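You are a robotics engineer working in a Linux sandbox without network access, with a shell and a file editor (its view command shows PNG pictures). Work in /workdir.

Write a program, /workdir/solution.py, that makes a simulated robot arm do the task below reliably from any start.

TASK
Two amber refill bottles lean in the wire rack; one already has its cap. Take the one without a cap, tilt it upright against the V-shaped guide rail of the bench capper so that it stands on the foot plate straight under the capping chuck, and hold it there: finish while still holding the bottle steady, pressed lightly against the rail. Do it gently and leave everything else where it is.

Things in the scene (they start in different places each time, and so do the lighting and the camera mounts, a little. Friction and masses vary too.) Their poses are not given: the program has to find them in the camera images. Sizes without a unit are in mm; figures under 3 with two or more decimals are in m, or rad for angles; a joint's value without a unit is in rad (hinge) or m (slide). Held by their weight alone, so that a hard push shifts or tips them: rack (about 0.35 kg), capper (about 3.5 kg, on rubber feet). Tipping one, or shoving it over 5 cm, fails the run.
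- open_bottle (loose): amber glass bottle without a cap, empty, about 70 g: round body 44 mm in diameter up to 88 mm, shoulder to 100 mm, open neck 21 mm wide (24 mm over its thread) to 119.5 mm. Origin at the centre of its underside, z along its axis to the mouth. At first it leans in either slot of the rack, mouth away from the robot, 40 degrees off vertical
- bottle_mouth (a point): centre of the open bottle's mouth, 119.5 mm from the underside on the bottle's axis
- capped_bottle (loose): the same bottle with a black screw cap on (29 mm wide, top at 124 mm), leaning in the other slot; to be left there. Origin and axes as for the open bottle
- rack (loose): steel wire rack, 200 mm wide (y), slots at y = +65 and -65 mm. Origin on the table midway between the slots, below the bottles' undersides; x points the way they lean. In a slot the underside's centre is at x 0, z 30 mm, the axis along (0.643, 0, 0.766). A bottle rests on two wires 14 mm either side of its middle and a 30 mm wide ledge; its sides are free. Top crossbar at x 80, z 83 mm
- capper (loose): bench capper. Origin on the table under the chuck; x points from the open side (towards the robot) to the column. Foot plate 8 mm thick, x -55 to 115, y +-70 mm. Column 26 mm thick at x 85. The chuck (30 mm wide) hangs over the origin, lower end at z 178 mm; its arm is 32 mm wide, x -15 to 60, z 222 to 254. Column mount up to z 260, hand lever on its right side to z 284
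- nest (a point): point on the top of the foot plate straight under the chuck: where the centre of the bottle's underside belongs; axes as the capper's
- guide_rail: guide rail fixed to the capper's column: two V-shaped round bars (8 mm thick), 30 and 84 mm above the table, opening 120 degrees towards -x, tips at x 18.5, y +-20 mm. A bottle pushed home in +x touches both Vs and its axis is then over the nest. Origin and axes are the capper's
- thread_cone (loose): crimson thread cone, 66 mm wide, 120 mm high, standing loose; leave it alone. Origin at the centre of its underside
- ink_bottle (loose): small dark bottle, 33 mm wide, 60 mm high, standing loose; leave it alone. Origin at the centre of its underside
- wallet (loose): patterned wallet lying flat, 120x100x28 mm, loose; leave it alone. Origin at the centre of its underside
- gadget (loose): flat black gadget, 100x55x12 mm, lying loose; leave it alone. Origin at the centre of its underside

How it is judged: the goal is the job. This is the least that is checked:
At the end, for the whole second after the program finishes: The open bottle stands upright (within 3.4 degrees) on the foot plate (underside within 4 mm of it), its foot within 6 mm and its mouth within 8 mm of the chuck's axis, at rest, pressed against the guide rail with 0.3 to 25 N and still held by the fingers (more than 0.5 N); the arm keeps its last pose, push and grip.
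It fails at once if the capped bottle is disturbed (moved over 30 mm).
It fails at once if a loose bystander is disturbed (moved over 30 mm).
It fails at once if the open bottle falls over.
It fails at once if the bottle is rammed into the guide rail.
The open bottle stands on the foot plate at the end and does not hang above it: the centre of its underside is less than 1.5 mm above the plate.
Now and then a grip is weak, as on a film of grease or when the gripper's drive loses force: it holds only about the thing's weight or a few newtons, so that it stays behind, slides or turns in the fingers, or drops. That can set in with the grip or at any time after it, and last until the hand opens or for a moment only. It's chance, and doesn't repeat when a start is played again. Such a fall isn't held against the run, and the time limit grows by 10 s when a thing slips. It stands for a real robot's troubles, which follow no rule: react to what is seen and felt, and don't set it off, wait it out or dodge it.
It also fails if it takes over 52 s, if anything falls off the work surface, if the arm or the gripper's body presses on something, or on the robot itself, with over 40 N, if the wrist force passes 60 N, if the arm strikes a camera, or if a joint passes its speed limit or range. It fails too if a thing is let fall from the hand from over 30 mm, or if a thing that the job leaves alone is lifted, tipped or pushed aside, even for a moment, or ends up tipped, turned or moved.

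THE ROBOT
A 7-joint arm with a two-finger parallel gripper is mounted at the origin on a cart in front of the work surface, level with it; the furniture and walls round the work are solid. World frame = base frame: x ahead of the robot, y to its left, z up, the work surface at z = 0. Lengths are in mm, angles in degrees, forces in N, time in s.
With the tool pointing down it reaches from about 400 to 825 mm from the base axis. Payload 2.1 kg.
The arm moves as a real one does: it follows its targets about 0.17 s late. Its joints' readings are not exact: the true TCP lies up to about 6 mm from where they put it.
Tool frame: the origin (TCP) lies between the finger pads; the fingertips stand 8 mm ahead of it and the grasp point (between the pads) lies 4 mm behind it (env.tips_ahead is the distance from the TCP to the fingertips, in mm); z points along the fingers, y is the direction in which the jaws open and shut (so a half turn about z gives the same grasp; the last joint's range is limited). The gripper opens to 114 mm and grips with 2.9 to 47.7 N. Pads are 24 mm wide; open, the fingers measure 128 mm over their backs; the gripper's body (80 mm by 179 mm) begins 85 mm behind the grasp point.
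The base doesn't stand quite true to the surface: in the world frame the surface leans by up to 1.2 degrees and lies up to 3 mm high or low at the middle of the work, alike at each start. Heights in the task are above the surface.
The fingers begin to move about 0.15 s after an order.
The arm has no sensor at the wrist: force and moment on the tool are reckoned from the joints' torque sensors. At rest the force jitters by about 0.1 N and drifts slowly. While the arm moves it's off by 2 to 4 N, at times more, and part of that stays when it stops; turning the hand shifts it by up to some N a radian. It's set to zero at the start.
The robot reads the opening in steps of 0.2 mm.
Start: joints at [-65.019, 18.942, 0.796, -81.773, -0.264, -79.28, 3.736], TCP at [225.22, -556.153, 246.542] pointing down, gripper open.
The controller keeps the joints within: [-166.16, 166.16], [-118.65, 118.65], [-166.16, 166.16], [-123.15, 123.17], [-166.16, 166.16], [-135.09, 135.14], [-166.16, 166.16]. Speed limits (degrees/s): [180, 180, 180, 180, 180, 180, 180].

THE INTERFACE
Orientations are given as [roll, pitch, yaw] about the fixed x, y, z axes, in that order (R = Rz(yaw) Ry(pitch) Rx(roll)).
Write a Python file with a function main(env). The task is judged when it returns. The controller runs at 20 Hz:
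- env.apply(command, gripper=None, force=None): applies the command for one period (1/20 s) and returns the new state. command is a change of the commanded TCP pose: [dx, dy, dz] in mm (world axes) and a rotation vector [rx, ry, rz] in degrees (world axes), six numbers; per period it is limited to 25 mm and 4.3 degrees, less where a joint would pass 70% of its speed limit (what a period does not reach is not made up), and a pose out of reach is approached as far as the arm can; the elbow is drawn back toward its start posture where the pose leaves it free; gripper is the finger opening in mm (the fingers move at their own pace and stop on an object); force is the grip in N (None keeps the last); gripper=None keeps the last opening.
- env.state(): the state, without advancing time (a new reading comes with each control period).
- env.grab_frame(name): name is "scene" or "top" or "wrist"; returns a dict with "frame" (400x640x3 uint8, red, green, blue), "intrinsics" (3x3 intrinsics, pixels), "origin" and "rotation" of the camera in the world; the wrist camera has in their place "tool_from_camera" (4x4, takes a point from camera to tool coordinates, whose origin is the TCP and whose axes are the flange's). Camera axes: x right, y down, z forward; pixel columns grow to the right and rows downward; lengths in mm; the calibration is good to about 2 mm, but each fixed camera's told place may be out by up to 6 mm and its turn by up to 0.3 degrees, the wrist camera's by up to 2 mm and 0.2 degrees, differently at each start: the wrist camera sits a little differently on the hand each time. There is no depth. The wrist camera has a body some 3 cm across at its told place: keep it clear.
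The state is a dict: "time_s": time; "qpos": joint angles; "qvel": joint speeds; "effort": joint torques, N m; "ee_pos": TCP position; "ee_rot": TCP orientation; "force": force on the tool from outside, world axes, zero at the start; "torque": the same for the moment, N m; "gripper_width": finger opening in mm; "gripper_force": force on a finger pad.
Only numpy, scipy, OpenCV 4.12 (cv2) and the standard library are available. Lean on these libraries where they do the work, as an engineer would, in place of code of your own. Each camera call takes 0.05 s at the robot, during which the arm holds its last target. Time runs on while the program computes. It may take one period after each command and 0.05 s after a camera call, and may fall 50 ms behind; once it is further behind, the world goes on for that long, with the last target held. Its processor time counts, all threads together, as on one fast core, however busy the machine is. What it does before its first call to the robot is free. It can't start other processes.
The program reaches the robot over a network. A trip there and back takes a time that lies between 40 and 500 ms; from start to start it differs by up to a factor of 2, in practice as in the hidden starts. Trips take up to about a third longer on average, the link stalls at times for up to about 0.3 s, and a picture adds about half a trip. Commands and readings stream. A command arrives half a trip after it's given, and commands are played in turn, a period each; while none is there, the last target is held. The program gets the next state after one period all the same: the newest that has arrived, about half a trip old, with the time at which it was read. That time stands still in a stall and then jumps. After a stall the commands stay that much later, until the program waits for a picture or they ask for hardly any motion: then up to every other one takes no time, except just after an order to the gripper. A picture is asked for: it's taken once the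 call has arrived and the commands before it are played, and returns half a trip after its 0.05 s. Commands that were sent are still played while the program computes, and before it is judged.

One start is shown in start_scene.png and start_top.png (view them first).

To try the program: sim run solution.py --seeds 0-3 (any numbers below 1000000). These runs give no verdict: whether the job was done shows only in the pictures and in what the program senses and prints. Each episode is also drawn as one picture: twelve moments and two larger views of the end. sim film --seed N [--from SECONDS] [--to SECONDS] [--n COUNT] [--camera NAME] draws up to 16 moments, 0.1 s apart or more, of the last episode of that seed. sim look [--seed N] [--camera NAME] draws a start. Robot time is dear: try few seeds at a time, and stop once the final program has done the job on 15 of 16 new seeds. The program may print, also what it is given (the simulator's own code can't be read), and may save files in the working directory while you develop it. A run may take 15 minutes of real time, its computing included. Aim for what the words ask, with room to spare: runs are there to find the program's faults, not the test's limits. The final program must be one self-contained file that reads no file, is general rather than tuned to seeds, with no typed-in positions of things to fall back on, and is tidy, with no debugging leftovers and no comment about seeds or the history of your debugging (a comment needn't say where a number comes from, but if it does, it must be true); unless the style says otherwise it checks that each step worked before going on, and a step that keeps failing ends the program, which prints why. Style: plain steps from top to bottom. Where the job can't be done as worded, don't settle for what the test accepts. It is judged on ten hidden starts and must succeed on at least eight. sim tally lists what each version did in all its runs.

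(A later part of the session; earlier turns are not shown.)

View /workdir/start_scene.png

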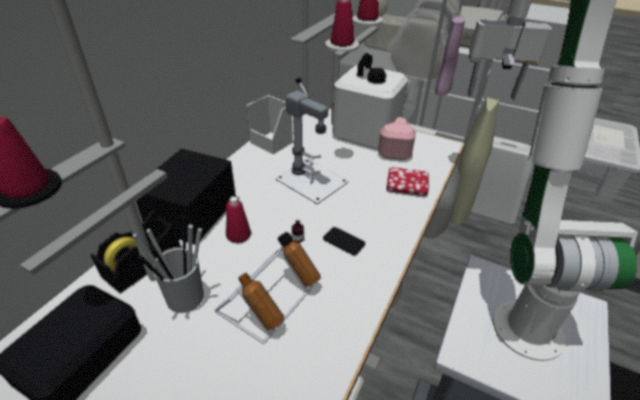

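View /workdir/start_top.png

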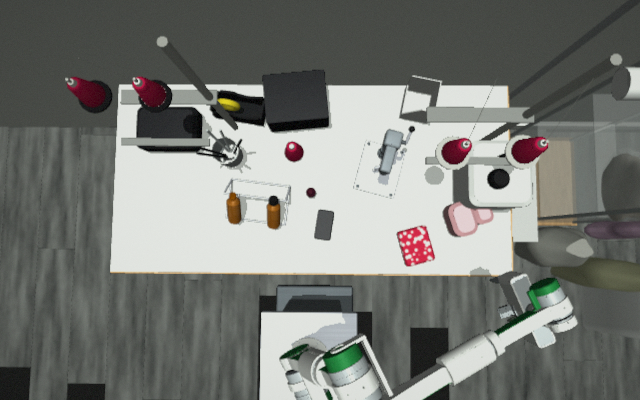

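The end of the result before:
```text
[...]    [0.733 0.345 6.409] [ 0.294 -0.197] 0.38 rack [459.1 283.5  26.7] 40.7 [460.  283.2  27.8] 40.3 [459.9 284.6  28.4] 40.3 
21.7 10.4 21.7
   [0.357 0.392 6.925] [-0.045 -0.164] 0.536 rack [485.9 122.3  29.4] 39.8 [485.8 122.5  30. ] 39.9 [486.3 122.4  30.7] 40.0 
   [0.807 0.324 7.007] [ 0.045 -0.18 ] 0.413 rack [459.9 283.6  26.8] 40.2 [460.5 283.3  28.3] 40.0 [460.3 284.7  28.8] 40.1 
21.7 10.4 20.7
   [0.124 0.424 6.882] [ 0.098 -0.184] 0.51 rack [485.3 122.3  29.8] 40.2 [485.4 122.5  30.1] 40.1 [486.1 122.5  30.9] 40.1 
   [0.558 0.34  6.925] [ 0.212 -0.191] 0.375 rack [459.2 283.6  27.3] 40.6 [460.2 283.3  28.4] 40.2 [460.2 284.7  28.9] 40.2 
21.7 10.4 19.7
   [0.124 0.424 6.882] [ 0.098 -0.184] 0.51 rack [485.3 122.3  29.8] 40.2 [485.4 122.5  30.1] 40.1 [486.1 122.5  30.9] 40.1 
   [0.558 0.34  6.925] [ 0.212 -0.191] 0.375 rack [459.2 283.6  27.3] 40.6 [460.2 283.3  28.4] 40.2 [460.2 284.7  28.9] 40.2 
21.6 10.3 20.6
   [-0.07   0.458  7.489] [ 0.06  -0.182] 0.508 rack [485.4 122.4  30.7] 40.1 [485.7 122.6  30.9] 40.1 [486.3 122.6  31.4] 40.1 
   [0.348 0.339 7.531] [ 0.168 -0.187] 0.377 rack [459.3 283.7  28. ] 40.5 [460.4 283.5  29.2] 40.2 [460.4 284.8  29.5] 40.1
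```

```bash
cd /workdir; python3 -m dev.trace data/r_16188.pkl 6.6 9.3 1 | cut -c1-70; python3 - <<'E'
from dev.u import *
import solution as S
p0=pickle.load(open('data/p0.pkl','rb'))['top']
for n in [f'pics/look_{i}.png' for i in range(1,7)]+['start_top.png']:
    v=S.View(dict(p0,frame=cv2.imread(n)[:,:,::-1]),np.eye(4))
    b=S.find_rack_bottles(v);c=S.find_capper(v)
    print(n,b[0].foot.round(),b[1].foot.round(),round(S.bearing(b[0].axis)),'| r',round(np.linalg.norm(c[:2,3])),round(S.bearing(c[:3,3])),'yaw',round(S.bearing(c[:3,0])))
E
```

```text
6.62 [0. 0. 0.] [0. 0. 0.] F [ 2.4  8.3 -0. ] w 113.6 0.0  
6.67 [0. 0. 0.] [-0.6  2.1 -0.2] F [2.1 8.6 1. ] w 113.6 0.0  
6.71 [0. 0. 0.] [-0.6  3.1 -0.2] F [1.4 8.4 0.7] w 113.6 0.0  
6.76 [0. 0. 0.] [-0.4  3.7 -0.3] F [1.7 7.9 0.5] w 113.6 0.0  
6.82 [0. 0. 0.] [ 0.2  3.5 -0.3] F [2.3 9.  0. ] w 113.6 0.0  
6.87 [0. 0. 0.] [ 0.4  2.2 -0.4] F [ 2.2  9.5 -0.1] w 113.6 0.0  
6.91 [0. 0. 0.] [ 0.9  0.7 -0.4] F [ 2.2  8.5 -0.4] w 113.6 0.0  
6.96 [0. 0. 0.] [ 1.4 -0.8 -0.4] F [2.9 9.1 0.5] w 113.6 0.0  
7.01 [0. 0. 0.] [ 0.8 -1.1 -0.4] F [3.1 8.5 0.5] w 113.6 0.0  
7.07 [0. 0. 0.] [-0.3 -0.2 -0.4] F [ 2.9  7.7 -0.1] w 113.6 0.0  
7.11 [0. 0. 0.] [-0.6  0.3 -0.4] F [ 2.4  8.1 -0.1] w 113.6 0.0  
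7.16 [0. 0. 0.] [-0.9  0.8 -0.4] F [ 2.1  7.8 -0.5] w 113.6 0.0  
7.21 [0. 0. 0.] [-1.   1.4 -0.4] F [1.8 7.3 0. ] w 113.6 0.0  
7.26 [0. 0. 0.] [-1.   1.8 -0.4] F [ 1.8  7.6 -0.2] w 113.6 0.0  
7.31 [0. 0. 0.] [-1.1  2.2 -0.4] F [1.6 7.7 0.3] w 113.6 0.0  
7.36 [0. 0. 0.] [-1.2  2.4 -0.4] F [1.5 7.2 0.4] w 113.6 0.0  
7.41 [0. 0. 0.] [-1.2  2.6 -0.4] F [1.7 7.2 0.5] w 113.6 0.0  
7.46 [0. 0. 0.] [-1.2  2.8 -0.4] F [1.4 7.3 0.3] w 113.6 0.0  
7.52 [0. 0. 0.] [-1.2  2.9 -0.4] F [1.1 7.5 0.4] w 113.6 0.0  
7.67 [0. 0. 0.] [-1.2  3.1 -0.4] F [1.5 7.5 0.3] w 113.6 0.0  {'grippe
7.72 [ 0.6 -0.1 -0.9] [-1.2  3.1 -0.4] F [1.6 7.5 0.2] w 113.6 0.0  
7.78 [ 2.2 -0.2 -3.7] [-1.2  3.1 -0.4] F [1.6 7.6 0.4] w 113.6 0.0  
7.83 [ 4.7 -0.5 -8.1] [-1.1  3.2 -0.5] F [1.4 7.7 0.7] w 113.6 0.0  
7.88 [  8.1  -0.9 -13.8] [-0.6  3.1 -1.3] F [1.7 7.4 0.6] w 109.8 0.0 
7.92 [ 12.   -1.4 -20.5] [ 0.   3.  -2.8] F [0.8 7.2 0.7] w 105.3 0.0 
7.97 [ 16.2  -1.9 -27.6] [ 1.7  3.4 -5.7] F [2.7 7.8 1.5] w 98.9 0.0  
8.03 [ 20.5  -2.5 -34.8] [ 3.8  3.9 -9.8] F [1.5 8.3 0.9] w 92.4 0.0  
8.07 [ 24.4  -3.  -41.4] [  6.2   4.5 -15.2] F [ 1.2 10.1  1.5] w 85.7
8.13 [ 27.8  -3.5 -47.1] [  9.8   5.3 -22.3] F [2.2 9.1 1.1] w 78.3 0.
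8.18 [ 30.4  -3.9 -51.5] [ 12.4   5.9 -27.8] F [1.7 8.9 1.2] w 75.7 0.
8.22 [ 32.   -4.2 -54.3] [ 16.7   5.6 -34.4] F [ 1.2  9.8 -0.1] w 74.7
8.28 [ 32.6  -4.3 -55.2] [ 22.4   4.4 -41.4] F [0.9 8.3 1. ] w 74.3 0.
8.32 [ 32.6  -4.3 -55.2] [ 25.4   2.6 -45.6] F [2.  9.1 0.5] w 74.1 0.
8.38 [ 32.6  -4.3 -55.2] [ 28.6  -0.4 -49.7] F [1.5 8.7 0.9] w 74.1 0.
8.43 [ 32.6  -4.3 -55.2] [ 31.4  -3.7 -52.6] F [ 1.3  9.6 -1.3] w 74.1
8.47 [ 32.6  -4.3 -55.2] [ 32.8  -5.1 -53.7] F [1.4 8.9 0.3] w 74.1 0.
8.53 [ 32.6  -4.3 -55.2] [ 33.2  -4.8 -54.5] F [1.2 9.3 0.3] w 74.1 0.
8.57 [ 32.6  -4.3 -55.2] [ 33.2  -3.9 -54.9] F [1.2 8.3 0.2] w 74.1 0.
8.62 [ 32.6  -4.3 -55.2] [ 32.8  -2.7 -55.1] F [1.3 8.9 0.8] w 74.1 0.
8.68 [ 32.6  -4.3 -55.2] [ 32.1  -1.3 -55.2] F [1.4 7.7 0.3] w 74.1 0.
8.72 [ 32.6  -4.3 -55.2] [ 31.2   0.5 -55.3] F [ 1.5  9.1 -0.5] w 74.1
8.78 [ 32.6  -4.3 -55.2] [ 30.5   1.6 -55.4] F [ 1.9  9.4 -0.2] w 74.1
8.82 [ 32.6  -4.3 -55.2] [ 30.1   2.1 -55.4] F [1.1 8.9 0.3] w 74.1 0.
8.88 [ 32.6  -4.3 -55.2] [ 30.4   1.6 -55.4] F [1.3 8.8 0.6] w 74.1 0.
9.05 [ 32.6  -4.3 -55.6] [ 32.2  -1.8 -55.5] F [ 2.2  9.1 -0.3] w 74.1
9.09 [ 32.6  -4.5 -56.7] [ 32.3  -2.3 -55.5] F [ 2.1  8.6 -0.3] w 74.1
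9.15 [ 32.7  -4.7 -58.5] [ 32.2  -2.1 -55.6] F [2.4 8.3 0.3] w 74.1 0.
9.19 [ 32.8  -4.9 -61. ] [ 31.8  -1.6 -55.9] F [2.2 8.8 0.6] w 74.1 0.
9.24 [ 32.9  -5.3 -63.9] [ 31.6  -1.3 -56.5] F [2.1 9.  0.4] w 74.1 0.
9.29 [ 33.   -5.6 -67.2] [ 32.1  -1.1 -57.3] F [ 1.4 10.1  0.5] w 74.1
pics/look_1.png [491. 127.  30.] [444. 247.  30.] 21 | r 643 -17 yaw -7
pics/look_2.png [481. 315.  30.] [518. 189.  30.] 17 | r 667 -15 yaw -12
pics/look_3.png [472. 118.  30.] [474. 244.  30.] -1 | r 669 -14 yaw -22
pics/look_4.png [477. 108.  30.] [450. 233.  30.] 12 | r 648 -17 yaw -20
pics/look_5.png [473. 256.  30.] [502. 128.  30.] 12 | r 651 -17 yaw -22
pics/look_6.png [469. 160.  30.] [469. 285.  30.] 0 | r 667 -16 yaw -17
start_top.png [465. 262.  30.] [442. 133.  30.] -10 | r 648 -20 yaw -15
```

```bash
cd /workdir; cp solution.py dev/v1.py; cat > solution.py <<'E'
"""Take the open bottle from the rack and hold it upright against the capper's guide rail.

The steps are listed in main(), at the end. The fixed cameras give a first idea of where things
are; the wrist camera measures the bottle by its outline and the capper by the four screws in its
foot plate; the last millimetres are done by force. Lengths are in mm, angles in degrees, forces
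in N. Poses are 4x4 matrices in the world frame unless a name or comment says otherwise.
"""
from dataclasses import dataclass
from itertools import combinations, permutations, product
from typing import NamedTuple

import cv2
import numpy as np
from scipy.optimize import least_squares
from scipy.signal import convolve
from scipy.spatial.transform import Rotation, Slerp

PERIOD = 0.05
X, Y, Z = np.eye(3)

# The arm: each joint's offset from the one before, its axis, and the range that plans may use.
JOINT_OFFSETS = [213.64 * Z, 66.44 * Y, 475.03 * Z, -67.32 * Y, 451.52 * Z, -36.06 * Y, 332.17 * Z]
JOINT_AXES = [Z, Y, Z, -Y, Z, -Y, Z]
JOINT_LOW = [-160, -110, -160, -120.5, -160, -131, -161]
JOINT_HIGH = [160, 110, 160, -20, 160, -15, 161]

# The bottle as it looks, in convex parts of (height, radius): body, neck and thread.
BOTTLE_PARTS = [[(0, 20.6), (2, 21.6), (88, 21.6)], [(88, 10.3), (119.5, 10.3)], [(106, 11.4), (113, 11.4)],
                [(88, 21.6), (100, 10.3)]]
BOTTLE_WIDTH = 44.0
BOTTLE_MIDDLE = 52.0
MOUTH = 119.5

# The rack and the capper, each in its own frame. Boxes are (low corner, high corner).
RACK_LEAN = 40.0
RACK_SLOT_HEIGHT = 30.0
RACK_SLOT_GAP = 130.0
RACK_BOXES = [((60, -105, 0), (130, 105, 90))]
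CAPPER_BOXES = [((-22, -24, 170), (110, 50, 290)), ((35, -28, 0), (105, 28, 290))]
PLATE_TOP = 8.0
SCREWS = np.array([[-45, 58, 9], [-45, -58, 9], [105, 58, 9], [105, -58, 9]], float)
SCREW_RADIUS = 4.5

# The hand in the tool frame: open fingers, body, camera and wrist.
HAND_BOXES = [((-12, 37, -89), (12, 45, 8)), ((-12, -45, -89), (12, -37, 8)), ((-40, -90, -170), (40, 90, -89)),
              ((58, -39, -188), (92, -5, -153)), ((-45, -45, -370), (45, 45, -170))]

OPENING = 74.0
GRIP = 18.0
STANDOFF = 55.0
PLATE_PUSH = 3.0
RAIL_PUSH = 5.0
ATTEMPTS = 5


class Failure(Exception):
    """The job cannot go on."""


class BadGrip(Exception):
    """The bottle has to be let go and taken afresh."""


# ---------------------------------------------------------------- geometry

def unit(vector):
    return vector / np.linalg.norm(vector)


def turn(axis, degrees):
    return cv2.Rodrigues(np.radians(degrees) * np.asarray(axis, float))[0]


def bearing(vector):
    return np.degrees(np.arctan2(vector[1], vector[0]))


def angle_between(a, b):
    return np.degrees(np.arctan2(np.linalg.norm(np.cross(a, b)), a @ b))


def across(axis):
    """Two unit vectors at right angles to the axis and to each other."""
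    side = unit(np.cross(axis, X if abs(axis[2]) > 0.95 else Z))
    return np.array([side, np.cross(side, axis)])


def pose(position, rotation):
    result = np.eye(4)
    result[:3, :3], result[:3, 3] = rotation, position
    return result


def pose_from_rpy(position, rpy):
    return pose(position, Rotation.from_euler("xyz", rpy, degrees=True).as_matrix())


def shifted(frame, offset):
    return pose(frame[:3, 3] + offset, frame[:3, :3])


def transform(frame, points):
    return np.asarray(points, float) @ frame[:3, :3].T + frame[:3, 3]


def difference(start, end):
    """The shift and the rotation vector, in world axes, that lead from one pose to another."""
    rotation = Rotation.from_matrix(end[:3, :3] @ start[:3, :3].T)
    return end[:3, 3] - start[:3, 3], rotation.as_rotvec(degrees=True)


class Bottle(NamedTuple):
    """A bottle's pose: the centre of its underside and the direction to its mouth."""
    foot: np.ndarray
    axis: np.ndarray

    def at(self, height):
        return self.foot + height * self.axis

    def moved(self, frame):
        return Bottle(transform(frame, self.foot), frame[:3, :3] @ self.axis)

    def seen_from(self, frame):
        return self.moved(np.linalg.inv(frame))

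    def is_near(self, other, mm, degrees):
        gap = np.linalg.norm(self.at(BOTTLE_MIDDLE) - other.at(BOTTLE_MIDDLE))
        return gap < mm and angle_between(self.axis, other.axis) < degrees


# ---------------------------------------------------------------- the arm

def forward(joints):
    frame = np.eye(4)
    for offset, axis, angle in zip(JOINT_OFFSETS, JOINT_AXES, joints):
        frame = frame @ pose(offset, turn(axis, angle))
    return frame @ pose(np.zeros(3), turn(Z, 180))


def joints_for(hand):
    """The joint angles, elbow up, that give this hand pose; None if it is out of reach."""
    def joints(arm):
        forearm = turn(Z, arm[0]) @ turn(Y, arm[1] - arm[2])
        wrist = Rotation.from_matrix(forearm.T @ hand[:3, :3] @ turn(Z, 180)).as_euler("ZYZ", degrees=True)
        return np.r_[arm[0], arm[1], 0, arm[2], wrist * [1, -1, 1]]

    start = [bearing(transform(hand, -JOINT_OFFSETS[-1])), 20, -100]
    fit = least_squares(lambda arm: forward(joints(arm))[:3, 3] - hand[:3, 3], start, max_nfev=12, xtol=1e-4)
    result = joints(fit.x)
    return result if fit.cost < 0.5 and np.all((JOINT_LOW < result) & (result < JOINT_HIGH)) else None


def sweep(start, goal):
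    """Poses on the way from start to goal along which all joints turn evenly."""
    ends = joints_for(start), joints_for(goal)
    if ends[0] is None or ends[1] is None:
        return [goal]
    return [forward(joints) for joints in np.linspace(*ends, 9)[1:]]


class Robot:
    """Streams poses to the arm and keeps its newest state."""

    # Averaging a path over one period of the arm's ringing keeps it from being excited.
    SMOOTHING = np.convolve(np.ones(13) / 13, np.ones(5) / 5)

    def __init__(self, env):
        self.env = env
        self.state = env.state()
        self.target = self.hand

    @property
    def hand(self):
        return pose_from_rpy(self.state["ee_pos"], self.state["ee_rot"])

    def step_to(self, target, **gripper):
        self.state = self.env.apply(np.concatenate(difference(self.target, target)), **gripper)
        self.target = target

    def set_gripper(self, width):
        self.step_to(self.target, gripper=width, force=GRIP)

    def wait(self, seconds):
        states = []
        for _ in range(round(seconds / PERIOD)):
            self.step_to(self.target)
            states.append(self.state)
        return states

    def wait_for(self, condition, seconds):
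        for _ in range(round(seconds / PERIOD)):
            if condition(self.state):
                return True
            self.step_to(self.target)
        return False

    def mean_force(self, seconds):
        return np.mean([state["force"] for state in self.wait(seconds)], axis=0)

    def move(self, *goals, speed=280.0, turn_speed=55.0):
        """Go through the poses with rounded corners and come to rest at the last."""
        poses = np.array([self.target, *goals])
        legs = [np.linalg.norm(difference(a, b), axis=1) for a, b in zip(poses, poses[1:])]
        times = np.r_[0, np.cumsum([max(mm / speed, degrees / turn_speed, 1e-3) for mm, degrees in legs])]
        ticks = np.linspace(0, times[-1], int(times[-1] / PERIOD) + 2)
        ticks = np.pad(ticks, len(self.SMOOTHING) - 1, mode="edge")[1:]
        positions = np.column_stack([np.interp(ticks, times, coordinate) for coordinate in poses[:, :3, 3].T])
        rotations = Slerp(times, Rotation.from_matrix(poses[:, :3, :3]))(ticks).as_matrix()
        positions = convolve(positions, self.SMOOTHING[:, None], "valid")
        rotations = Rotation.from_matrix(convolve(rotations, self.SMOOTHING[:, None, None], "valid"))
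        for position, rotation in zip(positions, rotations.as_matrix()):
            self.step_to(pose(position, rotation))
        self.settle()

    def settle(self):
        """Wait until the hand is still; the next move then starts from where it really is."""
        states = self.wait(0.4)
        for _ in range(25):
            recent = states[-5:]
            fresh = recent[-1]["time_s"] - recent[0]["time_s"] > 3 * PERIOD
            if fresh and np.ptp([state["ee_pos"] for state in recent], axis=0).max() < 0.6:
                break
            states += self.wait(PERIOD)
        self.target = self.hand

    def press(self, directions, pushes, zero, travel):
        """Creep along the directions until each meets its push; False if that takes too much travel."""
        directions, pushes = np.array(directions), np.array(pushes)
        start, steady = self.target[:3, 3], 0
        for _ in range(round(9 / PERIOD)):
            read_at = self.state["time_s"]
            shortfall = 1 + directions @ (self.state["force"] - zero) / pushes
            steady = steady + 1 if np.all((-0.6 < shortfall) & (shortfall < 0.3)) else 0
            if steady == 5:
                return True
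            if np.max(directions @ (self.target[:3, 3] - start)) > travel:
                break
            self.step_to(shifted(self.target, 1.6 * PERIOD * np.clip(shortfall, -1, 1) @ directions))
            self.wait_for(lambda state: state["time_s"] > read_at, 1.0)
        return False

    def look(self, camera):
        picture = self.env.grab_frame(camera)
        self.state = self.env.state()
        return View(picture, self.hand)


# ---------------------------------------------------------------- seeing

class View:
    """A picture, scaled so that the white bench is 1, with its camera's geometry."""

    def __init__(self, picture, hand):
        self.hand = hand
        self.intrinsics = np.asarray(picture["intrinsics"], float)
        if "tool_from_camera" in picture:
            self.camera = hand @ picture["tool_from_camera"]
        else:
            self.camera = pose_from_rpy(picture["origin"], picture["rotation"])
        image = picture["frame"].astype(np.float32)
        sample = image[::8, ::8].reshape(-1, 3)
        whiteness = sample.min(axis=1)
        self.image = image / np.median(sample[whiteness >= np.percentile(whiteness, 85)], axis=0)
        self.grey = cv2.cvtColor(self.image, cv2.COLOR_RGB2GRAY)

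    def project(self, points):
        rays = (points - self.camera[:3, 3]) @ self.camera[:3, :3] @ self.intrinsics.T
        return rays[..., :2] / np.maximum(rays[..., 2:], 1.0)

    def pixels_per_mm(self, point):
        return self.intrinsics[0, 0] / max((point - self.camera[:3, 3]) @ self.camera[:3, 2], 50.0)

    def at_height(self, pixel, height):
        ray = self.camera[:3, :3] @ np.linalg.solve(self.intrinsics, [*pixel, 1.0])
        return self.camera[:3, 3] + ray * (height - self.camera[2, 3]) / ray[2]

    def sample(self, image, points):
        pixels = self.project(np.atleast_2d(points)).astype(np.float32)
        return cv2.remap(image, pixels[None], None, cv2.INTER_LINEAR)[0]


def amber_outlines(view):
    """The outlines of amber things, drawn where their colour has faded to half."""
    red, green, blue = cv2.split(cv2.GaussianBlur(view.image, (0, 0), 0.7))
    warmth = red - blue
    hue_fits = (green - blue > 0.17 * warmth) & (green - blue < 0.68 * warmth)
    core = (hue_fits & (warmth > 0.45 * red) & (warmth > 0.05)).astype(np.uint8)
    core = cv2.morphologyEx(core, cv2.MORPH_OPEN, np.ones((3, 3), np.uint8))
    level = cv2.dilate(warmth * core, np.ones((5, 5), np.uint8))
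    mask = (hue_fits & (level > 0) & (warmth > 0.5 * level)).astype(np.uint8)
    outlines, _ = cv2.findContours(mask, cv2.RETR_EXTERNAL, cv2.CHAIN_APPROX_NONE)
    return [outline for outline in outlines if cv2.contourArea(outline) > 120]


def centre_of(outline):
    moments = cv2.moments(outline)
    return np.array([moments["m10"], moments["m01"]]) / moments["m00"]


def depth_inside(view, outline, point):
    """How many pixels inside the outline the point is seen; negative if outside."""
    return cv2.pointPolygonTest(outline, tuple(map(float, view.project(point))), True)


def silhouette(view, bottle):
    """The bottle's parts in the picture, as convex polygons."""
    angles = np.linspace(0, 2 * np.pi, 32, endpoint=False)
    ring = np.column_stack([np.cos(angles), np.sin(angles)]) @ across(bottle.axis)
    parts = [view.project(np.vstack([bottle.at(height) + radius * ring for height, radius in part]))
             for part in BOTTLE_PARTS]
    return [part[cv2.convexHull(part.astype(np.float32), returnPoints=False)[:, 0]] for part in parts]


def distance_outside(pixels, polygons):
    distances = []
    for polygon in polygons:
        edges = np.roll(polygon, -1, axis=0) - polygon
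        normals = edges[:, ::-1] * [1, -1] / (np.linalg.norm(edges, axis=1)[:, None] + 1e-9)
        distances.append((pixels @ normals.T - (polygon * normals).sum(axis=1)).max(axis=1))
    return np.min(distances, axis=0)


def fit_bottle(view, outline, guess, spread_mm, spread_degrees):
    """The pose near the guess that best explains the outline, and the share of the outline it explains."""
    pixels = outline[::max(1, len(outline) // 150), 0].astype(float)
    tilts = across(guess.axis)

    def bottle(change):
        axis = unit(guess.axis + np.radians(change[3:]) @ tilts)
        return Bottle(guess.at(BOTTLE_MIDDLE) + change[:3] - BOTTLE_MIDDLE * axis, axis)

    def misfit(change):
        # An outline runs through pixels that lie just inside the true edge.
        return distance_outside(pixels, silhouette(view, bottle(change))) + 0.75

    def residuals(change, tolerance):
        error = misfit(change)
        capped = np.sign(error) * tolerance * np.sqrt(np.log1p((error / tolerance) ** 2))
        return np.r_[0.3 * capped, change[:3] / spread_mm, change[3:] / spread_degrees]

    change = np.full(5, 1.0)
    for tolerance in (10.0, 0.8):
        change = least_squares(residuals, change, args=(tolerance,), max_nfev=15, ftol=1e-3, xtol=1e-3).x
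    return bottle(change), np.mean(np.abs(misfit(change)) < 1.5)


def measure_bottle(view, guesses, spread_mm, spread_degrees):
    """The open bottle's pose, fitted from the guesses; None if no fit is convincing."""
    outlines = amber_outlines(view)
    best, best_share = None, 0.65
    for guess in guesses if outlines else []:
        outline = max(outlines, key=lambda found: depth_inside(view, found, guess.at(BOTTLE_MIDDLE)))
        bottle, share = fit_bottle(view, outline, guess, spread_mm, spread_degrees)
        if share > best_share and depth_inside(view, outline, bottle.at(MOUTH - 4)) > 0:
            best, best_share = bottle, share
        if best_share > 0.93:
            break
    return best


def find_rack(top):
    """The rack's pose, the open bottle and the capped bottle, from the top picture."""
    lean = turn(Y, RACK_LEAN) @ Z
    middle = RACK_SLOT_HEIGHT * Z + BOTTLE_MIDDLE * lean
    centres = [top.at_height(centre_of(outline), middle[2]) for outline in amber_outlines(top)]
    pairs = [(a, b) for a, b in permutations(centres, 2)
             if a[1] > b[1] and abs(np.linalg.norm(a - b) - RACK_SLOT_GAP) < 15]
    if len(pairs) != 1:
        return None
    left, right = pairs[0]
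    rotation = turn(Z, bearing(left - right) - 90)
    rack = pose((left + right) / 2 - rotation @ middle, rotation)
    bottles = [Bottle(np.array([0, side * RACK_SLOT_GAP / 2, RACK_SLOT_HEIGHT]), lean).moved(rack) for side in (1, -1)]
    red = cv2.blur(top.image[..., 0], (3, 3))
    capped, uncapped = sorted(bottles, key=lambda bottle: top.sample(red, bottle.at(MOUTH - 4))[0])
    return rack, uncapped, capped


def find_capper(top):
    """The capper's pose from the top picture: dark dots spaced like its screws, round a blue-grey head."""
    grey = cv2.GaussianBlur(top.grey, (0, 0), 0.6)
    background = cv2.morphologyEx(grey, cv2.MORPH_CLOSE, np.ones((7, 7), np.uint8))
    _, _, stats, centres = cv2.connectedComponentsWithStats((grey < 0.75 * background - 0.005).astype(np.uint8))
    small = (stats[:, 2:4].max(axis=1) <= 7) & (stats[:, 4] >= 2)
    dots = np.array([top.at_height(centre, SCREWS[0, 2]) for centre in centres[small]]).reshape(-1, 3)
    gaps = np.linalg.norm(dots[:, None] - dots, axis=2)
    head = [(x, 0, 254) for x in range(0, 100, 10)]
    plate = list(product((-40, -20, 0, 30, 60), (-45, 45), [PLATE_TOP]))
    blueness = top.image[..., 2] - 1.04 * top.image[..., 0]
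    best, best_score = None, 4.0
    for first, second in combinations(SCREWS, 2):
        for a, b in np.argwhere(np.abs(gaps - np.linalg.norm(second - first)) < 6):
            rotation = turn(Z, bearing(dots[b] - dots[a]) - bearing(second - first))
            capper = pose((dots[a] + dots[b] - rotation @ (first + second)) / 2, rotation)
            if capper[:3, 0] @ capper[:3, 3] < 0:
                continue
            misses = np.linalg.norm(transform(capper, SCREWS)[:, None] - dots, axis=2).min(axis=1)
            score = (np.sum(np.exp(-(misses / 6) ** 2))
                     + 2 * np.mean(top.sample(blueness, transform(capper, head)) > 0)
                     + np.mean(top.sample(top.grey, transform(capper, plate)) > 0.6))
            if score > best_score:
                best, best_score = capper, score
    return best


def find_screw(view, expected, reach):
    """The centre of the dark disc nearest to where a screw is expected; None if there is none in reach."""
    scale = view.pixels_per_mm(expected)
    radius, pixel = SCREW_RADIUS * scale, view.project(expected)
    half = int(reach * scale + 2 * radius)
    middle = np.round(pixel)
    grey = cv2.GaussianBlur(cv2.getRectSubPix(view.grey, (2 * half + 1,) * 2, tuple(middle)), (0, 0), 0.7)
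    disc = cv2.getStructuringElement(cv2.MORPH_ELLIPSE, (2 * int(1.4 * radius) + 1,) * 2)
    background = cv2.morphologyEx(grey, cv2.MORPH_CLOSE, disc)
    darkest = cv2.erode(cv2.blur(grey, (3, 3)), disc)
    mask = ((grey < 0.7 * background) & (grey < (darkest + background) / 2)).astype(np.uint8)
    mask = cv2.morphologyEx(mask, cv2.MORPH_OPEN, np.ones((3, 3), np.uint8))
    _, _, stats, centres = cv2.connectedComponentsWithStats(mask)
    centres = centres + middle - half
    areas, misses = stats[:, 4] / (np.pi * radius ** 2), np.linalg.norm(centres - pixel, axis=1)
    fitting = (areas > 0.5) & (areas < 1.4) & (stats[:, 2:4].max(axis=1) < 2.6 * radius) & (misses < reach * scale)
    return centres[fitting][np.argmin(misses[fitting])] if fitting.any() else None


def measure_capper(view, guess, spread_mm, spread_degrees, screws_needed):
    """The capper's pose, fitted to as many screws as agree; None if too few do."""
    pixels = [find_screw(view, screw, 3 * spread_mm + 3) for screw in transform(guess, SCREWS)]
    found = [i for i, pixel in enumerate(pixels) if pixel is not None]

    def capper(change):
        return pose(guess[:3, 3] + change[:3], turn(change[3:], 1) @ guess[:3, :3])

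    def residuals(change, used):
        error = view.project(transform(capper(change), SCREWS[used])) - [pixels[i] for i in used]
        return np.r_[error.ravel() / 0.25, change[:3] / spread_mm, change[3:] / spread_degrees]

    for count in range(len(found), screws_needed - 1, -1):
        fits = [least_squares(residuals, np.zeros(6), args=(list(used),)) for used in combinations(found, count)]
        fit = min(fits, key=lambda result: result.cost)
        if fit.cost < 7:
            return capper(fit.x)
    return None


# ---------------------------------------------------------------- planning

def hold(pitch, height):
    """The bottle in the tool frame, held this far above its foot by a hand that points down by
    this pitch when the bottle stands upright."""
    axis = turn(Y, pitch) @ X
    return Bottle(-2 * Z - height * axis, axis)


# This hold puts the fingers between the two V bars and keeps hand and camera clear of the chuck.
NEST_HOLD = hold(50, 45.5)
# These take a fallen bottle more nearly from above, and still allow it to be stood up.
SPARE_HOLDS = [hold(30, 55), hold(10, 65)]


@dataclass
class World:
    """What is known of the scene."""
    rack: np.ndarray
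    capper: np.ndarray
    slot: Bottle            # where the open bottle leans at first
    capped: Bottle
    clutter: list           # each fixed camera's view, with a mask of what is dark or coloured in it
    bottle: Bottle          # where the open bottle last rested
    held: Bottle = None     # the bottle in the tool frame, while the fingers are shut on it

    def upright(self, x, y, height):
        """A bottle standing at x, y in the capper's frame, its foot this far above the foot plate."""
        return Bottle(np.array([x, y, PLATE_TOP + height]), Z).moved(self.capper)

    def is_on_plate(self, bottle):
        local = bottle.seen_from(self.capper)
        x, y, z = local.foot
        return -50 < x < 10 and abs(y) < 60 and z < PLATE_TOP + 2.5 and angle_between(local.axis, Z) < 3

    def is_clear(self, points):
        """Whether the points keep off the bench, the rack, the capper and what both cameras see as clutter."""
        for frame, boxes in ((self.rack, RACK_BOXES), (self.capper, CAPPER_BOXES)):
            local = transform(np.linalg.inv(frame), points)
            if any(np.all((low < local) & (local < high), axis=1).any() for low, high in boxes):
                return False
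        cluttered = np.all([view.sample(mask, points) for view, mask in self.clutter], axis=0)
        return points[:, 2].min() > 0 and not np.any(cluttered & (points[:, 2] < 140))


def box_points(low, high):
    return list(product(*[np.linspace(a, b, int((b - a) / 18) + 2) for a, b in zip(low, high)]))


HAND_POINTS = np.vstack([box_points(*box) for box in HAND_BOXES])


def hand_at(held, bottle, jaws):
    """The hand pose that brings the held bottle to this pose, with the jaws opening along this direction."""
    rotation = Rotation.align_vectors([bottle.axis, jaws], [held.axis, Y], weights=[np.inf, 1])[0].as_matrix()
    return pose(bottle.foot - rotation @ held.foot, rotation)


def backed_off(hand):
    return shifted(hand, -STANDOFF * hand[:3, 2])


def reachable_hands(held, bottle):
    """The reachable hand poses that bring the held bottle to this pose, best first.

    A leaning or lying bottle is held from above. An upright one is held from one side, since the
    elbow cannot bend far enough for the hand to come straight from the base."""
    if bottle.axis[2] < 0.95:
        approaches = [-Z]
    else:
        swings = [*range(22, 50, 3), *range(50, 111, 10), *range(-40, -111, -10)]
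        approaches = [turn(Z, bearing(bottle.foot) + swing) @ X for swing in swings]
    hands = (hand_at(held, bottle, np.cross(approach, bottle.axis)) for approach in approaches)
    return (hand for hand in hands if joints_for(hand) is not None)


def plan_hand(held, bottle):
    hand = next(reachable_hands(held, bottle), None)
    if hand is None:
        raise Failure("the capper is out of reach")
    return hand


def plan_free_hand(world, held, bottle):
    """The best hand pose at the bottle that is clear of other things and can be backed out of, or None."""
    for hand in reachable_hands(held, bottle):
        points = np.vstack([transform(frame, HAND_POINTS) for frame in (hand, backed_off(hand))])
        if world.is_clear(points) and joints_for(backed_off(hand)) is not None:
            return hand
    return None


def choose_grasp(world):
    """The hold to take the bottle with, and the hand pose that gives it."""
    if world.bottle.is_near(world.slot, 12, 10):
        return NEST_HOLD, hand_at(NEST_HOLD, world.bottle, np.cross(-Z, world.bottle.axis))
    if world.is_on_plate(world.bottle):
        return NEST_HOLD, plan_hand(NEST_HOLD, world.bottle)
    for held in [NEST_HOLD, *SPARE_HOLDS]:
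        hand = plan_free_hand(world, held, world.bottle)
        if hand is not None:
            return held, hand
    raise Failure("the bottle lies where the hand cannot get at it")


def pointing(position, heading, pitch):
    return pose(position, turn(Z, heading) @ turn(Y, pitch - 90) @ turn(X, 180))


# ---------------------------------------------------------------- the steps

def survey(robot):
    """Find the rack, the bottles, the capper and the clutter with the fixed cameras."""
    for _ in range(3):
        top = robot.look("top")
        in_rack, capper = find_rack(top), find_capper(top)
        if in_rack is not None and capper is not None:
            break
    else:
        raise Failure(f"the top camera does not show the {'capper' if capper is None else 'two bottles'}")
    rack, bottle, capped = in_rack
    clutter = []
    for view in (top, robot.look("scene")):
        mask = (view.image.min(axis=2) < 0.33).astype(np.uint8)
        clutter.append((view, cv2.dilate(mask, np.ones((3, 3), np.uint8))))
    return World(rack=rack, capper=capper, slot=bottle, capped=capped, clutter=clutter, bottle=bottle)


def inspect_capper(robot, world):
    """Measure the capper from close by, while the hand is empty and hides nothing."""
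    for position in ((-95, -25, 160), (-100, 0, 180), (-95, -50, 150)):
        hand = pointing(transform(world.capper, position), bearing(world.capper[:3, 3]) + 12, 63)
        robot.move(*sweep(robot.target, hand))
        capper = measure_capper(robot.look("wrist"), world.capper, 8.0, np.array([1, 1, 3]), 3)
        if capper is not None:
            world.capper = capper
            robot.set_gripper(OPENING)
            return
    raise Failure("the screws of the capper's foot plate cannot be made out")


def take_bottle(robot, world):
    """Centre the open fingers on the bottle and shut them."""
    held, grasp = choose_grasp(world)
    in_rack = world.bottle.is_near(world.slot, 12, 10)
    above = backed_off(grasp)
    if np.linalg.norm(robot.target[:3, 3] - above[:3, 3]) > 120:
        robot.move(*sweep(robot.target, shifted(above, 55 * Z)), above)
    else:
        robot.move(*sweep(robot.target, above))

    for _ in range(4):
        view = robot.look("wrist")
        bottle = measure_bottle(view, [world.bottle], 10.0, 4.0)
        if bottle is None or not bottle.is_near(world.bottle, 30, 15):
            raise BadGrip("the bottle is not where it was expected")
        world.bottle = bottle
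        if in_rack:
            world.slot = bottle
        grasp = hand_at(held, bottle, grasp[:3, 1])
        error = np.abs(bottle.seen_from(view.hand).at(BOTTLE_MIDDLE) - held.at(BOTTLE_MIDDLE))
        if np.all(error < [1.5, 1.2, 2.0]):
            break
        robot.move(grasp)
    if np.any(error > 3):
        raise BadGrip("the fingers do not centre on the bottle")

    robot.set_gripper(10)
    robot.wait_for(lambda state: state["gripper_force"] > 0.8 * GRIP, 1.3)
    robot.wait(0.2)
    world.held = bottle.seen_from(view.hand)
    check_grip(robot, world, tolerance=6)


def measure_held(view, held):
    """The bottle in the tool frame, allowing for its having slid in the fingers; None if it is not there."""
    guesses = [Bottle(held.at(-slide), held.axis).moved(view.hand) for slide in (0, 25, 50)]
    bottle = measure_bottle(view, guesses, 15.0, 15.0)
    return None if bottle is None else bottle.seen_from(view.hand)


def check_grip(robot, world, tolerance=2.5):
    """Check that the bottle is still gripped as it was, renew its pose in the hand and return the view."""
    view = robot.look("wrist")
    if abs(robot.state["gripper_width"] - BOTTLE_WIDTH) > 3:
        raise BadGrip("the fingers are not on the bottle's body")
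    if robot.state["gripper_force"] < 0.6 * GRIP:
        raise BadGrip("the gripper has lost force")
    held = measure_held(view, world.held)
    if held is None or not held.is_near(world.held, tolerance, tolerance):
        raise BadGrip("the bottle has moved in the fingers")
    world.held = held
    return view


def check_grip_and_capper(robot, world):
    """Check the grip and renew the capper's pose from the same picture; return the bottle in the capper's frame."""
    view = check_grip(robot, world)
    capper = measure_capper(view, world.capper, 2.0, 0.3, 2)
    if capper is not None:
        world.capper = capper
    return world.held.moved(view.hand).seen_from(world.capper)


def lift_bottle(robot, world):
    """Raise the bottle a little and see that it comes along."""
    robot.move(shifted(robot.target, 12 * Z))
    check_grip(robot, world)


def carry_to_capper(robot, world):
    """Bring the bottle upright in front of the capper, passing on the near side of the rack."""
    if world.bottle.is_near(world.slot, 12, 10):
        raised = shifted(robot.target, 65 * Z - 45 * world.rack[:3, 0])
        to_rack_end = -120 - transform(np.linalg.inv(world.rack), raised[:3, 3])[1]
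        path = [shifted(robot.target, 25 * Z), raised, shifted(raised, to_rack_end * world.rack[:3, 1])]
    else:
        path = [shifted(robot.target, (200 - robot.target[2, 3]) * Z)]
    robot.move(*path, *sweep(path[-1], plan_hand(world.held, world.upright(-60, 0, 85))))
    check_grip_and_capper(robot, world)


def bring_to_nest(robot, world):
    """Bring the bottle under the chuck, just short of the plate and the rail."""
    if not world.held.is_near(NEST_HOLD, 5, 4):
        raise BadGrip("held like this, the hand does not fit at the rail")
    robot.move(plan_hand(world.held, world.upright(-22, 0, 20)))
    check_grip_and_capper(robot, world)
    for _ in range(3):
        goal = world.upright(-3, 0, 3)
        robot.move(plan_hand(world.held, goal))
        bottle = check_grip_and_capper(robot, world).moved(world.capper)
        error = (bottle.foot - goal.foot) @ world.capper[:3, :3]
        if np.all(np.abs(error) < [1.8, 1.0, 1.8]) and angle_between(bottle.axis, goal.axis) < 1:
            return
    if not bottle.is_near(goal, 2.5, 1.5):
        raise BadGrip("the bottle does not line up with the rail")


def seat_bottle(robot, world):
    """Set the bottle on the plate, push it home, and check by eye and by force that it stays there."""
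    down, inward = -world.capper[:3, 2], world.capper[:3, 0]
    zero = robot.mean_force(0.25)
    if not robot.press([down], [PLATE_PUSH], zero, 7):
        raise BadGrip("the foot plate is not felt")
    if not robot.press([down, inward], [PLATE_PUSH, RAIL_PUSH], zero, 8):
        raise BadGrip("the rail is not felt")
    robot.wait(0.3)
    bottle = check_grip_and_capper(robot, world)
    push = zero - robot.mean_force(0.25)
    off_axis, tilt = np.linalg.norm(bottle.foot[:2]), angle_between(bottle.axis, Z)
    summary = (f"foot {off_axis:.1f} mm off the chuck's axis and {bottle.foot[2] - PLATE_TOP:.1f} mm above the plate, "
               f"tilt {tilt:.1f} degrees, {push @ inward:.1f} N on the rail, {push @ down:.1f} N on the plate")
    in_place = off_axis < 2.5 and tilt < 2 and bottle.foot[2] < PLATE_TOP + 1.5
    if not (in_place and 2.5 < push @ inward < 12 and push @ down > 1):
        raise BadGrip(f"the bottle is not seated: {summary}")
    print(f"Done: the bottle is held against the rail: {summary}.")


def put_down(robot, world):
    """Put the held bottle back if it has hardly left its place, and else stand it up at the capper."""
    bottle = world.held.moved(robot.hand)
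    if world.is_on_plate(bottle):
        return
    if bottle.is_near(world.bottle, 16, 30) and not world.is_on_plate(world.bottle):
        robot.move(hand_at(world.held, world.bottle, robot.target[:3, 1]))
        return
    x = np.clip(bottle.seen_from(world.capper).foot[0], -34, -3)
    if angle_between(world.held.axis, X) < 58:
        hand = plan_hand(world.held, world.upright(x, 0, 3))
    else:
        spots = [world.upright(-130, y, 3 - PLATE_TOP) for y in (0, -60, 60)]
        free = [spot for spot in spots if world.is_clear(spot.foot + box_points((-30, -30, 5), (30, 30, 5)))]
        hand = next((hand for spot in free for hand in reachable_hands(world.held, spot)), None)
        if hand is None:
            raise Failure("there is no free place to stand the bottle up")
    robot.move(*sweep(robot.target, shifted(hand, (robot.target[2, 3] - hand[2, 3]) / 2 * Z)), hand)
    robot.press([-world.capper[:3, 2]], [PLATE_PUSH], robot.mean_force(0.25), 6)


def spot_fallen_bottle(robot, world):
    """Roughly where a fixed camera sees amber that is not the capped bottle; None if neither does."""
    for camera in ("top", "scene"):
        view = robot.look(camera)
        outlines = [outline for outline in amber_outlines(view)
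                    if depth_inside(view, outline, world.capped.at(BOTTLE_MIDDLE)) < -3]
        for outline in sorted(outlines, key=cv2.contourArea, reverse=True):
            spot = view.at_height(centre_of(outline), 30)
            if spot[0] > 0 and 300 < np.linalg.norm(spot) < 850:
                return spot
    return None


def find_fallen_bottle(robot, world):
    """Look down on the bottle from above and measure it once it has come to rest."""
    spot, last = world.capper[:3, 3], None
    for _ in range(6):
        if last is None:
            seen = spot_fallen_bottle(robot, world)
            spot = turn(Z, -25) @ spot if seen is None else seen
            radius = np.clip(np.linalg.norm(spot[:2]) - 30, 430, np.linalg.norm(world.capper[:2, 3]) - 140)
            position = turn(Z, bearing(spot)) @ [radius, 0, 200]
            robot.move(*sweep(robot.target, pointing(position, bearing(spot), 90)))
        view = robot.look("wrist")
        outlines = [outline for outline in amber_outlines(view)
                    if depth_inside(view, outline, world.capped.at(BOTTLE_MIDDLE)) < 0]
        if not outlines:
            last = None
            continue
        centre = centre_of(max(outlines, key=cv2.contourArea))
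        if last is not None and np.linalg.norm(centre - last) < 2:
            guesses = [Bottle(view.at_height(centre, height) - BOTTLE_MIDDLE * axis, axis) for height, axis in
                       [(22, turn(Z, heading) @ X) for heading in range(0, 360, 60)] + [(55, Z), (70, world.slot.axis)]]
            bottle = measure_bottle(view, guesses, 20.0, 30.0)
            if bottle is not None:
                return bottle
        last = centre
        robot.wait(0.3)
    raise Failure("the fallen bottle cannot be found at rest")


def let_go(robot, world):
    """Put the bottle down if it is still between the fingers, open them, and find out where it is."""
    if world.held is not None and robot.state["gripper_width"] > 18:
        world.held = measure_held(robot.look("wrist"), world.held)
    else:
        world.held = None
    if world.held is not None:
        put_down(robot, world)
        world.bottle = world.held.moved(robot.hand)
    robot.set_gripper(OPENING)
    if not robot.wait_for(lambda state: state["gripper_width"] > OPENING - 5, 3.0):
        raise Failure("the gripper does not open")
    if robot.target[2, 3] < 120:
        robot.move(backed_off(robot.target))
    if world.held is None:
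        world.bottle = find_fallen_bottle(robot, world)
    world.held = None


def main(env):
    robot = Robot(env)
    try:
        world = survey(robot)
        inspect_capper(robot, world)
        for attempt in range(1, ATTEMPTS + 1):
            try:
                take_bottle(robot, world)
                if not world.is_on_plate(world.bottle):
                    lift_bottle(robot, world)
                    carry_to_capper(robot, world)
                bring_to_nest(robot, world)
                seat_bottle(robot, world)
                return
            except BadGrip as trouble:
                print(f"Attempt {attempt}, at {robot.state['time_s']:.1f} s: {trouble}.")
                let_go(robot, world)
        raise Failure(f"no grip was good in {ATTEMPTS} attempts")
    except Failure as reason:
        print(f"Stopped: {reason}.")
E
cat > dev/off4.py <<'E'
from dev.u import *
import solution as S, time
V=lambda f:S.View(f[2],S.pose_from_rpy(f[3]['ee_pos'],f[3]['ee_rot']))
log,fr=pickle.load(open('data/r_16402.pkl','rb'))
q=log[200][2]['qpos'];print(S.forward(q)-S.pose_from_rpy(log[200][2]['ee_pos'],log[200][2]['ee_rot']))
t=time.process_time();print(q,S.joints_for(S.forward(q)),time.process_time()-t)
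p0=pickle.load(open('data/p0.pkl','rb'))
class R:
    def look(s,n): return S.View(p0[n],np.eye(4))
w=S.survey(R());w.capper=S.measure_capper(V(fr[1]),w.capper,8,np.array([1,1,3]),3);print(w.capper,w.slot)
t=time.process_time();print(S.measure_bottle(V(fr[2]),[w.slot],10,4),time.process_time()-t)
for f in fr[5:-1]:
    v=V(f);h=S.measure_held(v,S.NEST_HOLD);c=S.measure_capper(v,w.capper,2,.3,2);print(h, None if c is None else h.moved(v.hand).seen_from(c))
cv2.imwrite('m.png',np.hstack([m*255 for v,m in w.clutter]))
# reach along nominal path for a range of cappers
for r in (610,630,650,690):
  for dy in (-12,0,12):
    w.capper=S.pose(S.turn(S.Z,-17)@[r,0,3],S.turn(S.Z,-17+dy));o=[]
    for pos in ((-95,-25,160),):
        j=S.joints_for(S.pointing(S.transform(w.capper,pos),-5,63));o.append(None if j is None else round(j[3]))
    for off in ((-60,0,85),(-22,0,20),(-3,0,3),(-34,0,3)):
        h=S.plan_hand(S.NEST_HOLD,w.upright(*off));o.append((round(S.bearing(h[:3,2])+17-dy),round(S.joints_for(h)[3]),S.joints_for(S.backed_off(h)) is not None))
    for hold in S.SPARE_HOLDS:
        for off in ((-60,0,85),(-34,0,3)):
            h=S.plan_hand(hold,w.upright(*off));o.append((round(S.bearing(h[:3,2])+17-dy),round(S.transform(h,S.HAND_POINTS)[:,2].min())))
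    print(r,dy,o,S.joints_for(h).round())
E
python3 -m dev.off4
```

View /workdir/m.png

```text
[[ 0.  0. -0. -0.]
 [ 0.  0. -0. -0.]
 [-0.  0.  0. -0.]
 [ 0.  0.  0.  0.]]
[  17.691   20.158    0.842 -105.795   -0.317  -54.254    0.768] [  18.382   20.294    0.    -105.649    0.04   -54.262    0.459] 0.021424679999999974
[[   0.991    0.133   -0.001  607.954]
 [  -0.133    0.991    0.001 -192.403]
 [   0.002   -0.001    1.       4.117]
 [   0.       0.       0.       1.   ]] Bottle(foot=array([491.479, 126.298,  30.   ]), axis=array([0.599, 0.234, 0.766]))
Bottle(foot=array([485.427, 122.429,  30.649]), axis=array([0.613, 0.199, 0.765])) 0.09641168000000011
Bottle(foot=array([-29.525,   1.151,  30.967]), axis=array([ 0.642, -0.004, -0.767])) None
Bottle(foot=array([-29.51 ,   1.136,  30.982]), axis=array([ 0.642, -0.004, -0.767])) None
Bottle(foot=array([-29.57 ,   1.149,  30.675]), axis=array([ 0.642, -0.005, -0.766])) Bottle(foot=array([-76.984,  -0.318,  80.883]), axis=array([ 0.001, -0.002,  1.   ]))
Bottle(foot=array([-29.633,   1.099,  30.716]), axis=array([ 0.643, -0.004, -0.766])) Bottle(foot=array([-36.19 ,  -0.365,  30.249]), axis=array([ 0.002, -0.001,  1.   ]))
Bottle(foot=array([-29.616,   1.094,  30.653]), axis=array([ 0.643, -0.004, -0.766])) Bottle(foot=array([-9.183,  1.27 , 16.428]), axis=array([ 0.   , -0.002,  1.   ]))
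Bottle(foot=array([-29.63 ,   1.11 ,  30.473]), axis=array([ 0.645, -0.005, -0.764])) Bottle(foot=array([-5.075,  0.286,  7.505]), axis=array([-0.002, -0.   ,  1.   ]))
Bottle(foot=array([-29.695,   1.105,  30.505]), axis=array([ 0.646, -0.005, -0.764])) Bottle(foot=array([-0.066,  0.476,  7.399]), axis=array([ 0.001, -0.003,  1.   ]))
610 -12 [None, (50, -120, True), (43, -120, False), (37, -120, False), (50, -120, False), (62, 136), (59, 54), (73, 137), (59, 55)] [ -50.   40.    0. -120.   96.  -77. -161.]
610 0 [None, (37, -120, True), (31, -120, False), (25, -120, False), (37, -120, False), (49, 136), (46, 54), (60, 137), (49, 55)] [ -51.   41.    0. -118.   93.  -78. -159.]
610 12 [-120, (24, -120, True), (19, -120, False), (13, -120, False), (24, -120, False), (36, 136), (33, 54), (47, 137), (33, 55)] [ -52.   40.    0. -120.   96.  -77. -161.]
630 -12 [-120, (41, -120, False), (34, -120, False), (34, -118, False), (41, -120, False), (59, 136), (56, 54), (62, 137), (59, 55)] [ -49.   41.    0. -118.   97.  -77. -159.]
630 0 [-120, (31, -120, True), (22, -120, False), (22, -118, False), (28, -120, False), (46, 136), (43, 54), (49, 137), (46, 55)] [ -50.   41.    0. -118.   97.  -77. -159.]
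630 12 [-118, (15, -120, False), (10, -120, False), (10, -118, False), (15, -120, False), (33, 136), (30, 54), (36, 137), (33, 55)] [ -50.   41.    0. -118.   97.  -77. -159.]
650 -12 [-118, (35, -120, False), (34, -117, True), (34, -115, True), (35, -119, False), (56, 136), (53, 54), (59, 137), (56, 55)] [ -47.   41.    0. -118.  101.  -75. -159.]
650 0 [-117, (22, -120, False), (22, -117, True), (22, -115, True), (22, -119, False), (43, 136), (40, 54), (46, 137), (43, 55)] [ -48.   41.    0. -118.  101.  -75. -159.]
650 12 [-116, (9, -120, False), (10, -117, True), (10, -115, True), (9, -119, False), (30, 136), (27, 54), (33, 137), (30, 55)] [ -49.   41.    0. -118.  101.  -75. -159.]
690 -12 [-113, (35, -115, True), (34, -112, True), (34, -110, True), (35, -114, True), (47, 136), (44, 54), (53, 137), (50, 55)] [ -44.   41.    0. -118.  110.  -72. -160.]
690 0 [-112, (22, -115, True), (22, -112, True), (22, -110, True), (22, -114, True), (34, 136), (31, 54), (40, 137), (37, 55)] [ -45.   41.    0. -118.  110.  -72. -160.]
690 12 [-111, (9, -115, True), (10, -112, True), (10, -110, True), (9, -114, True), (21, 136), (18, 54), (27, 137), (24, 55)] [ -45.   41.    0. -118.  110.  -72. -160.]
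```

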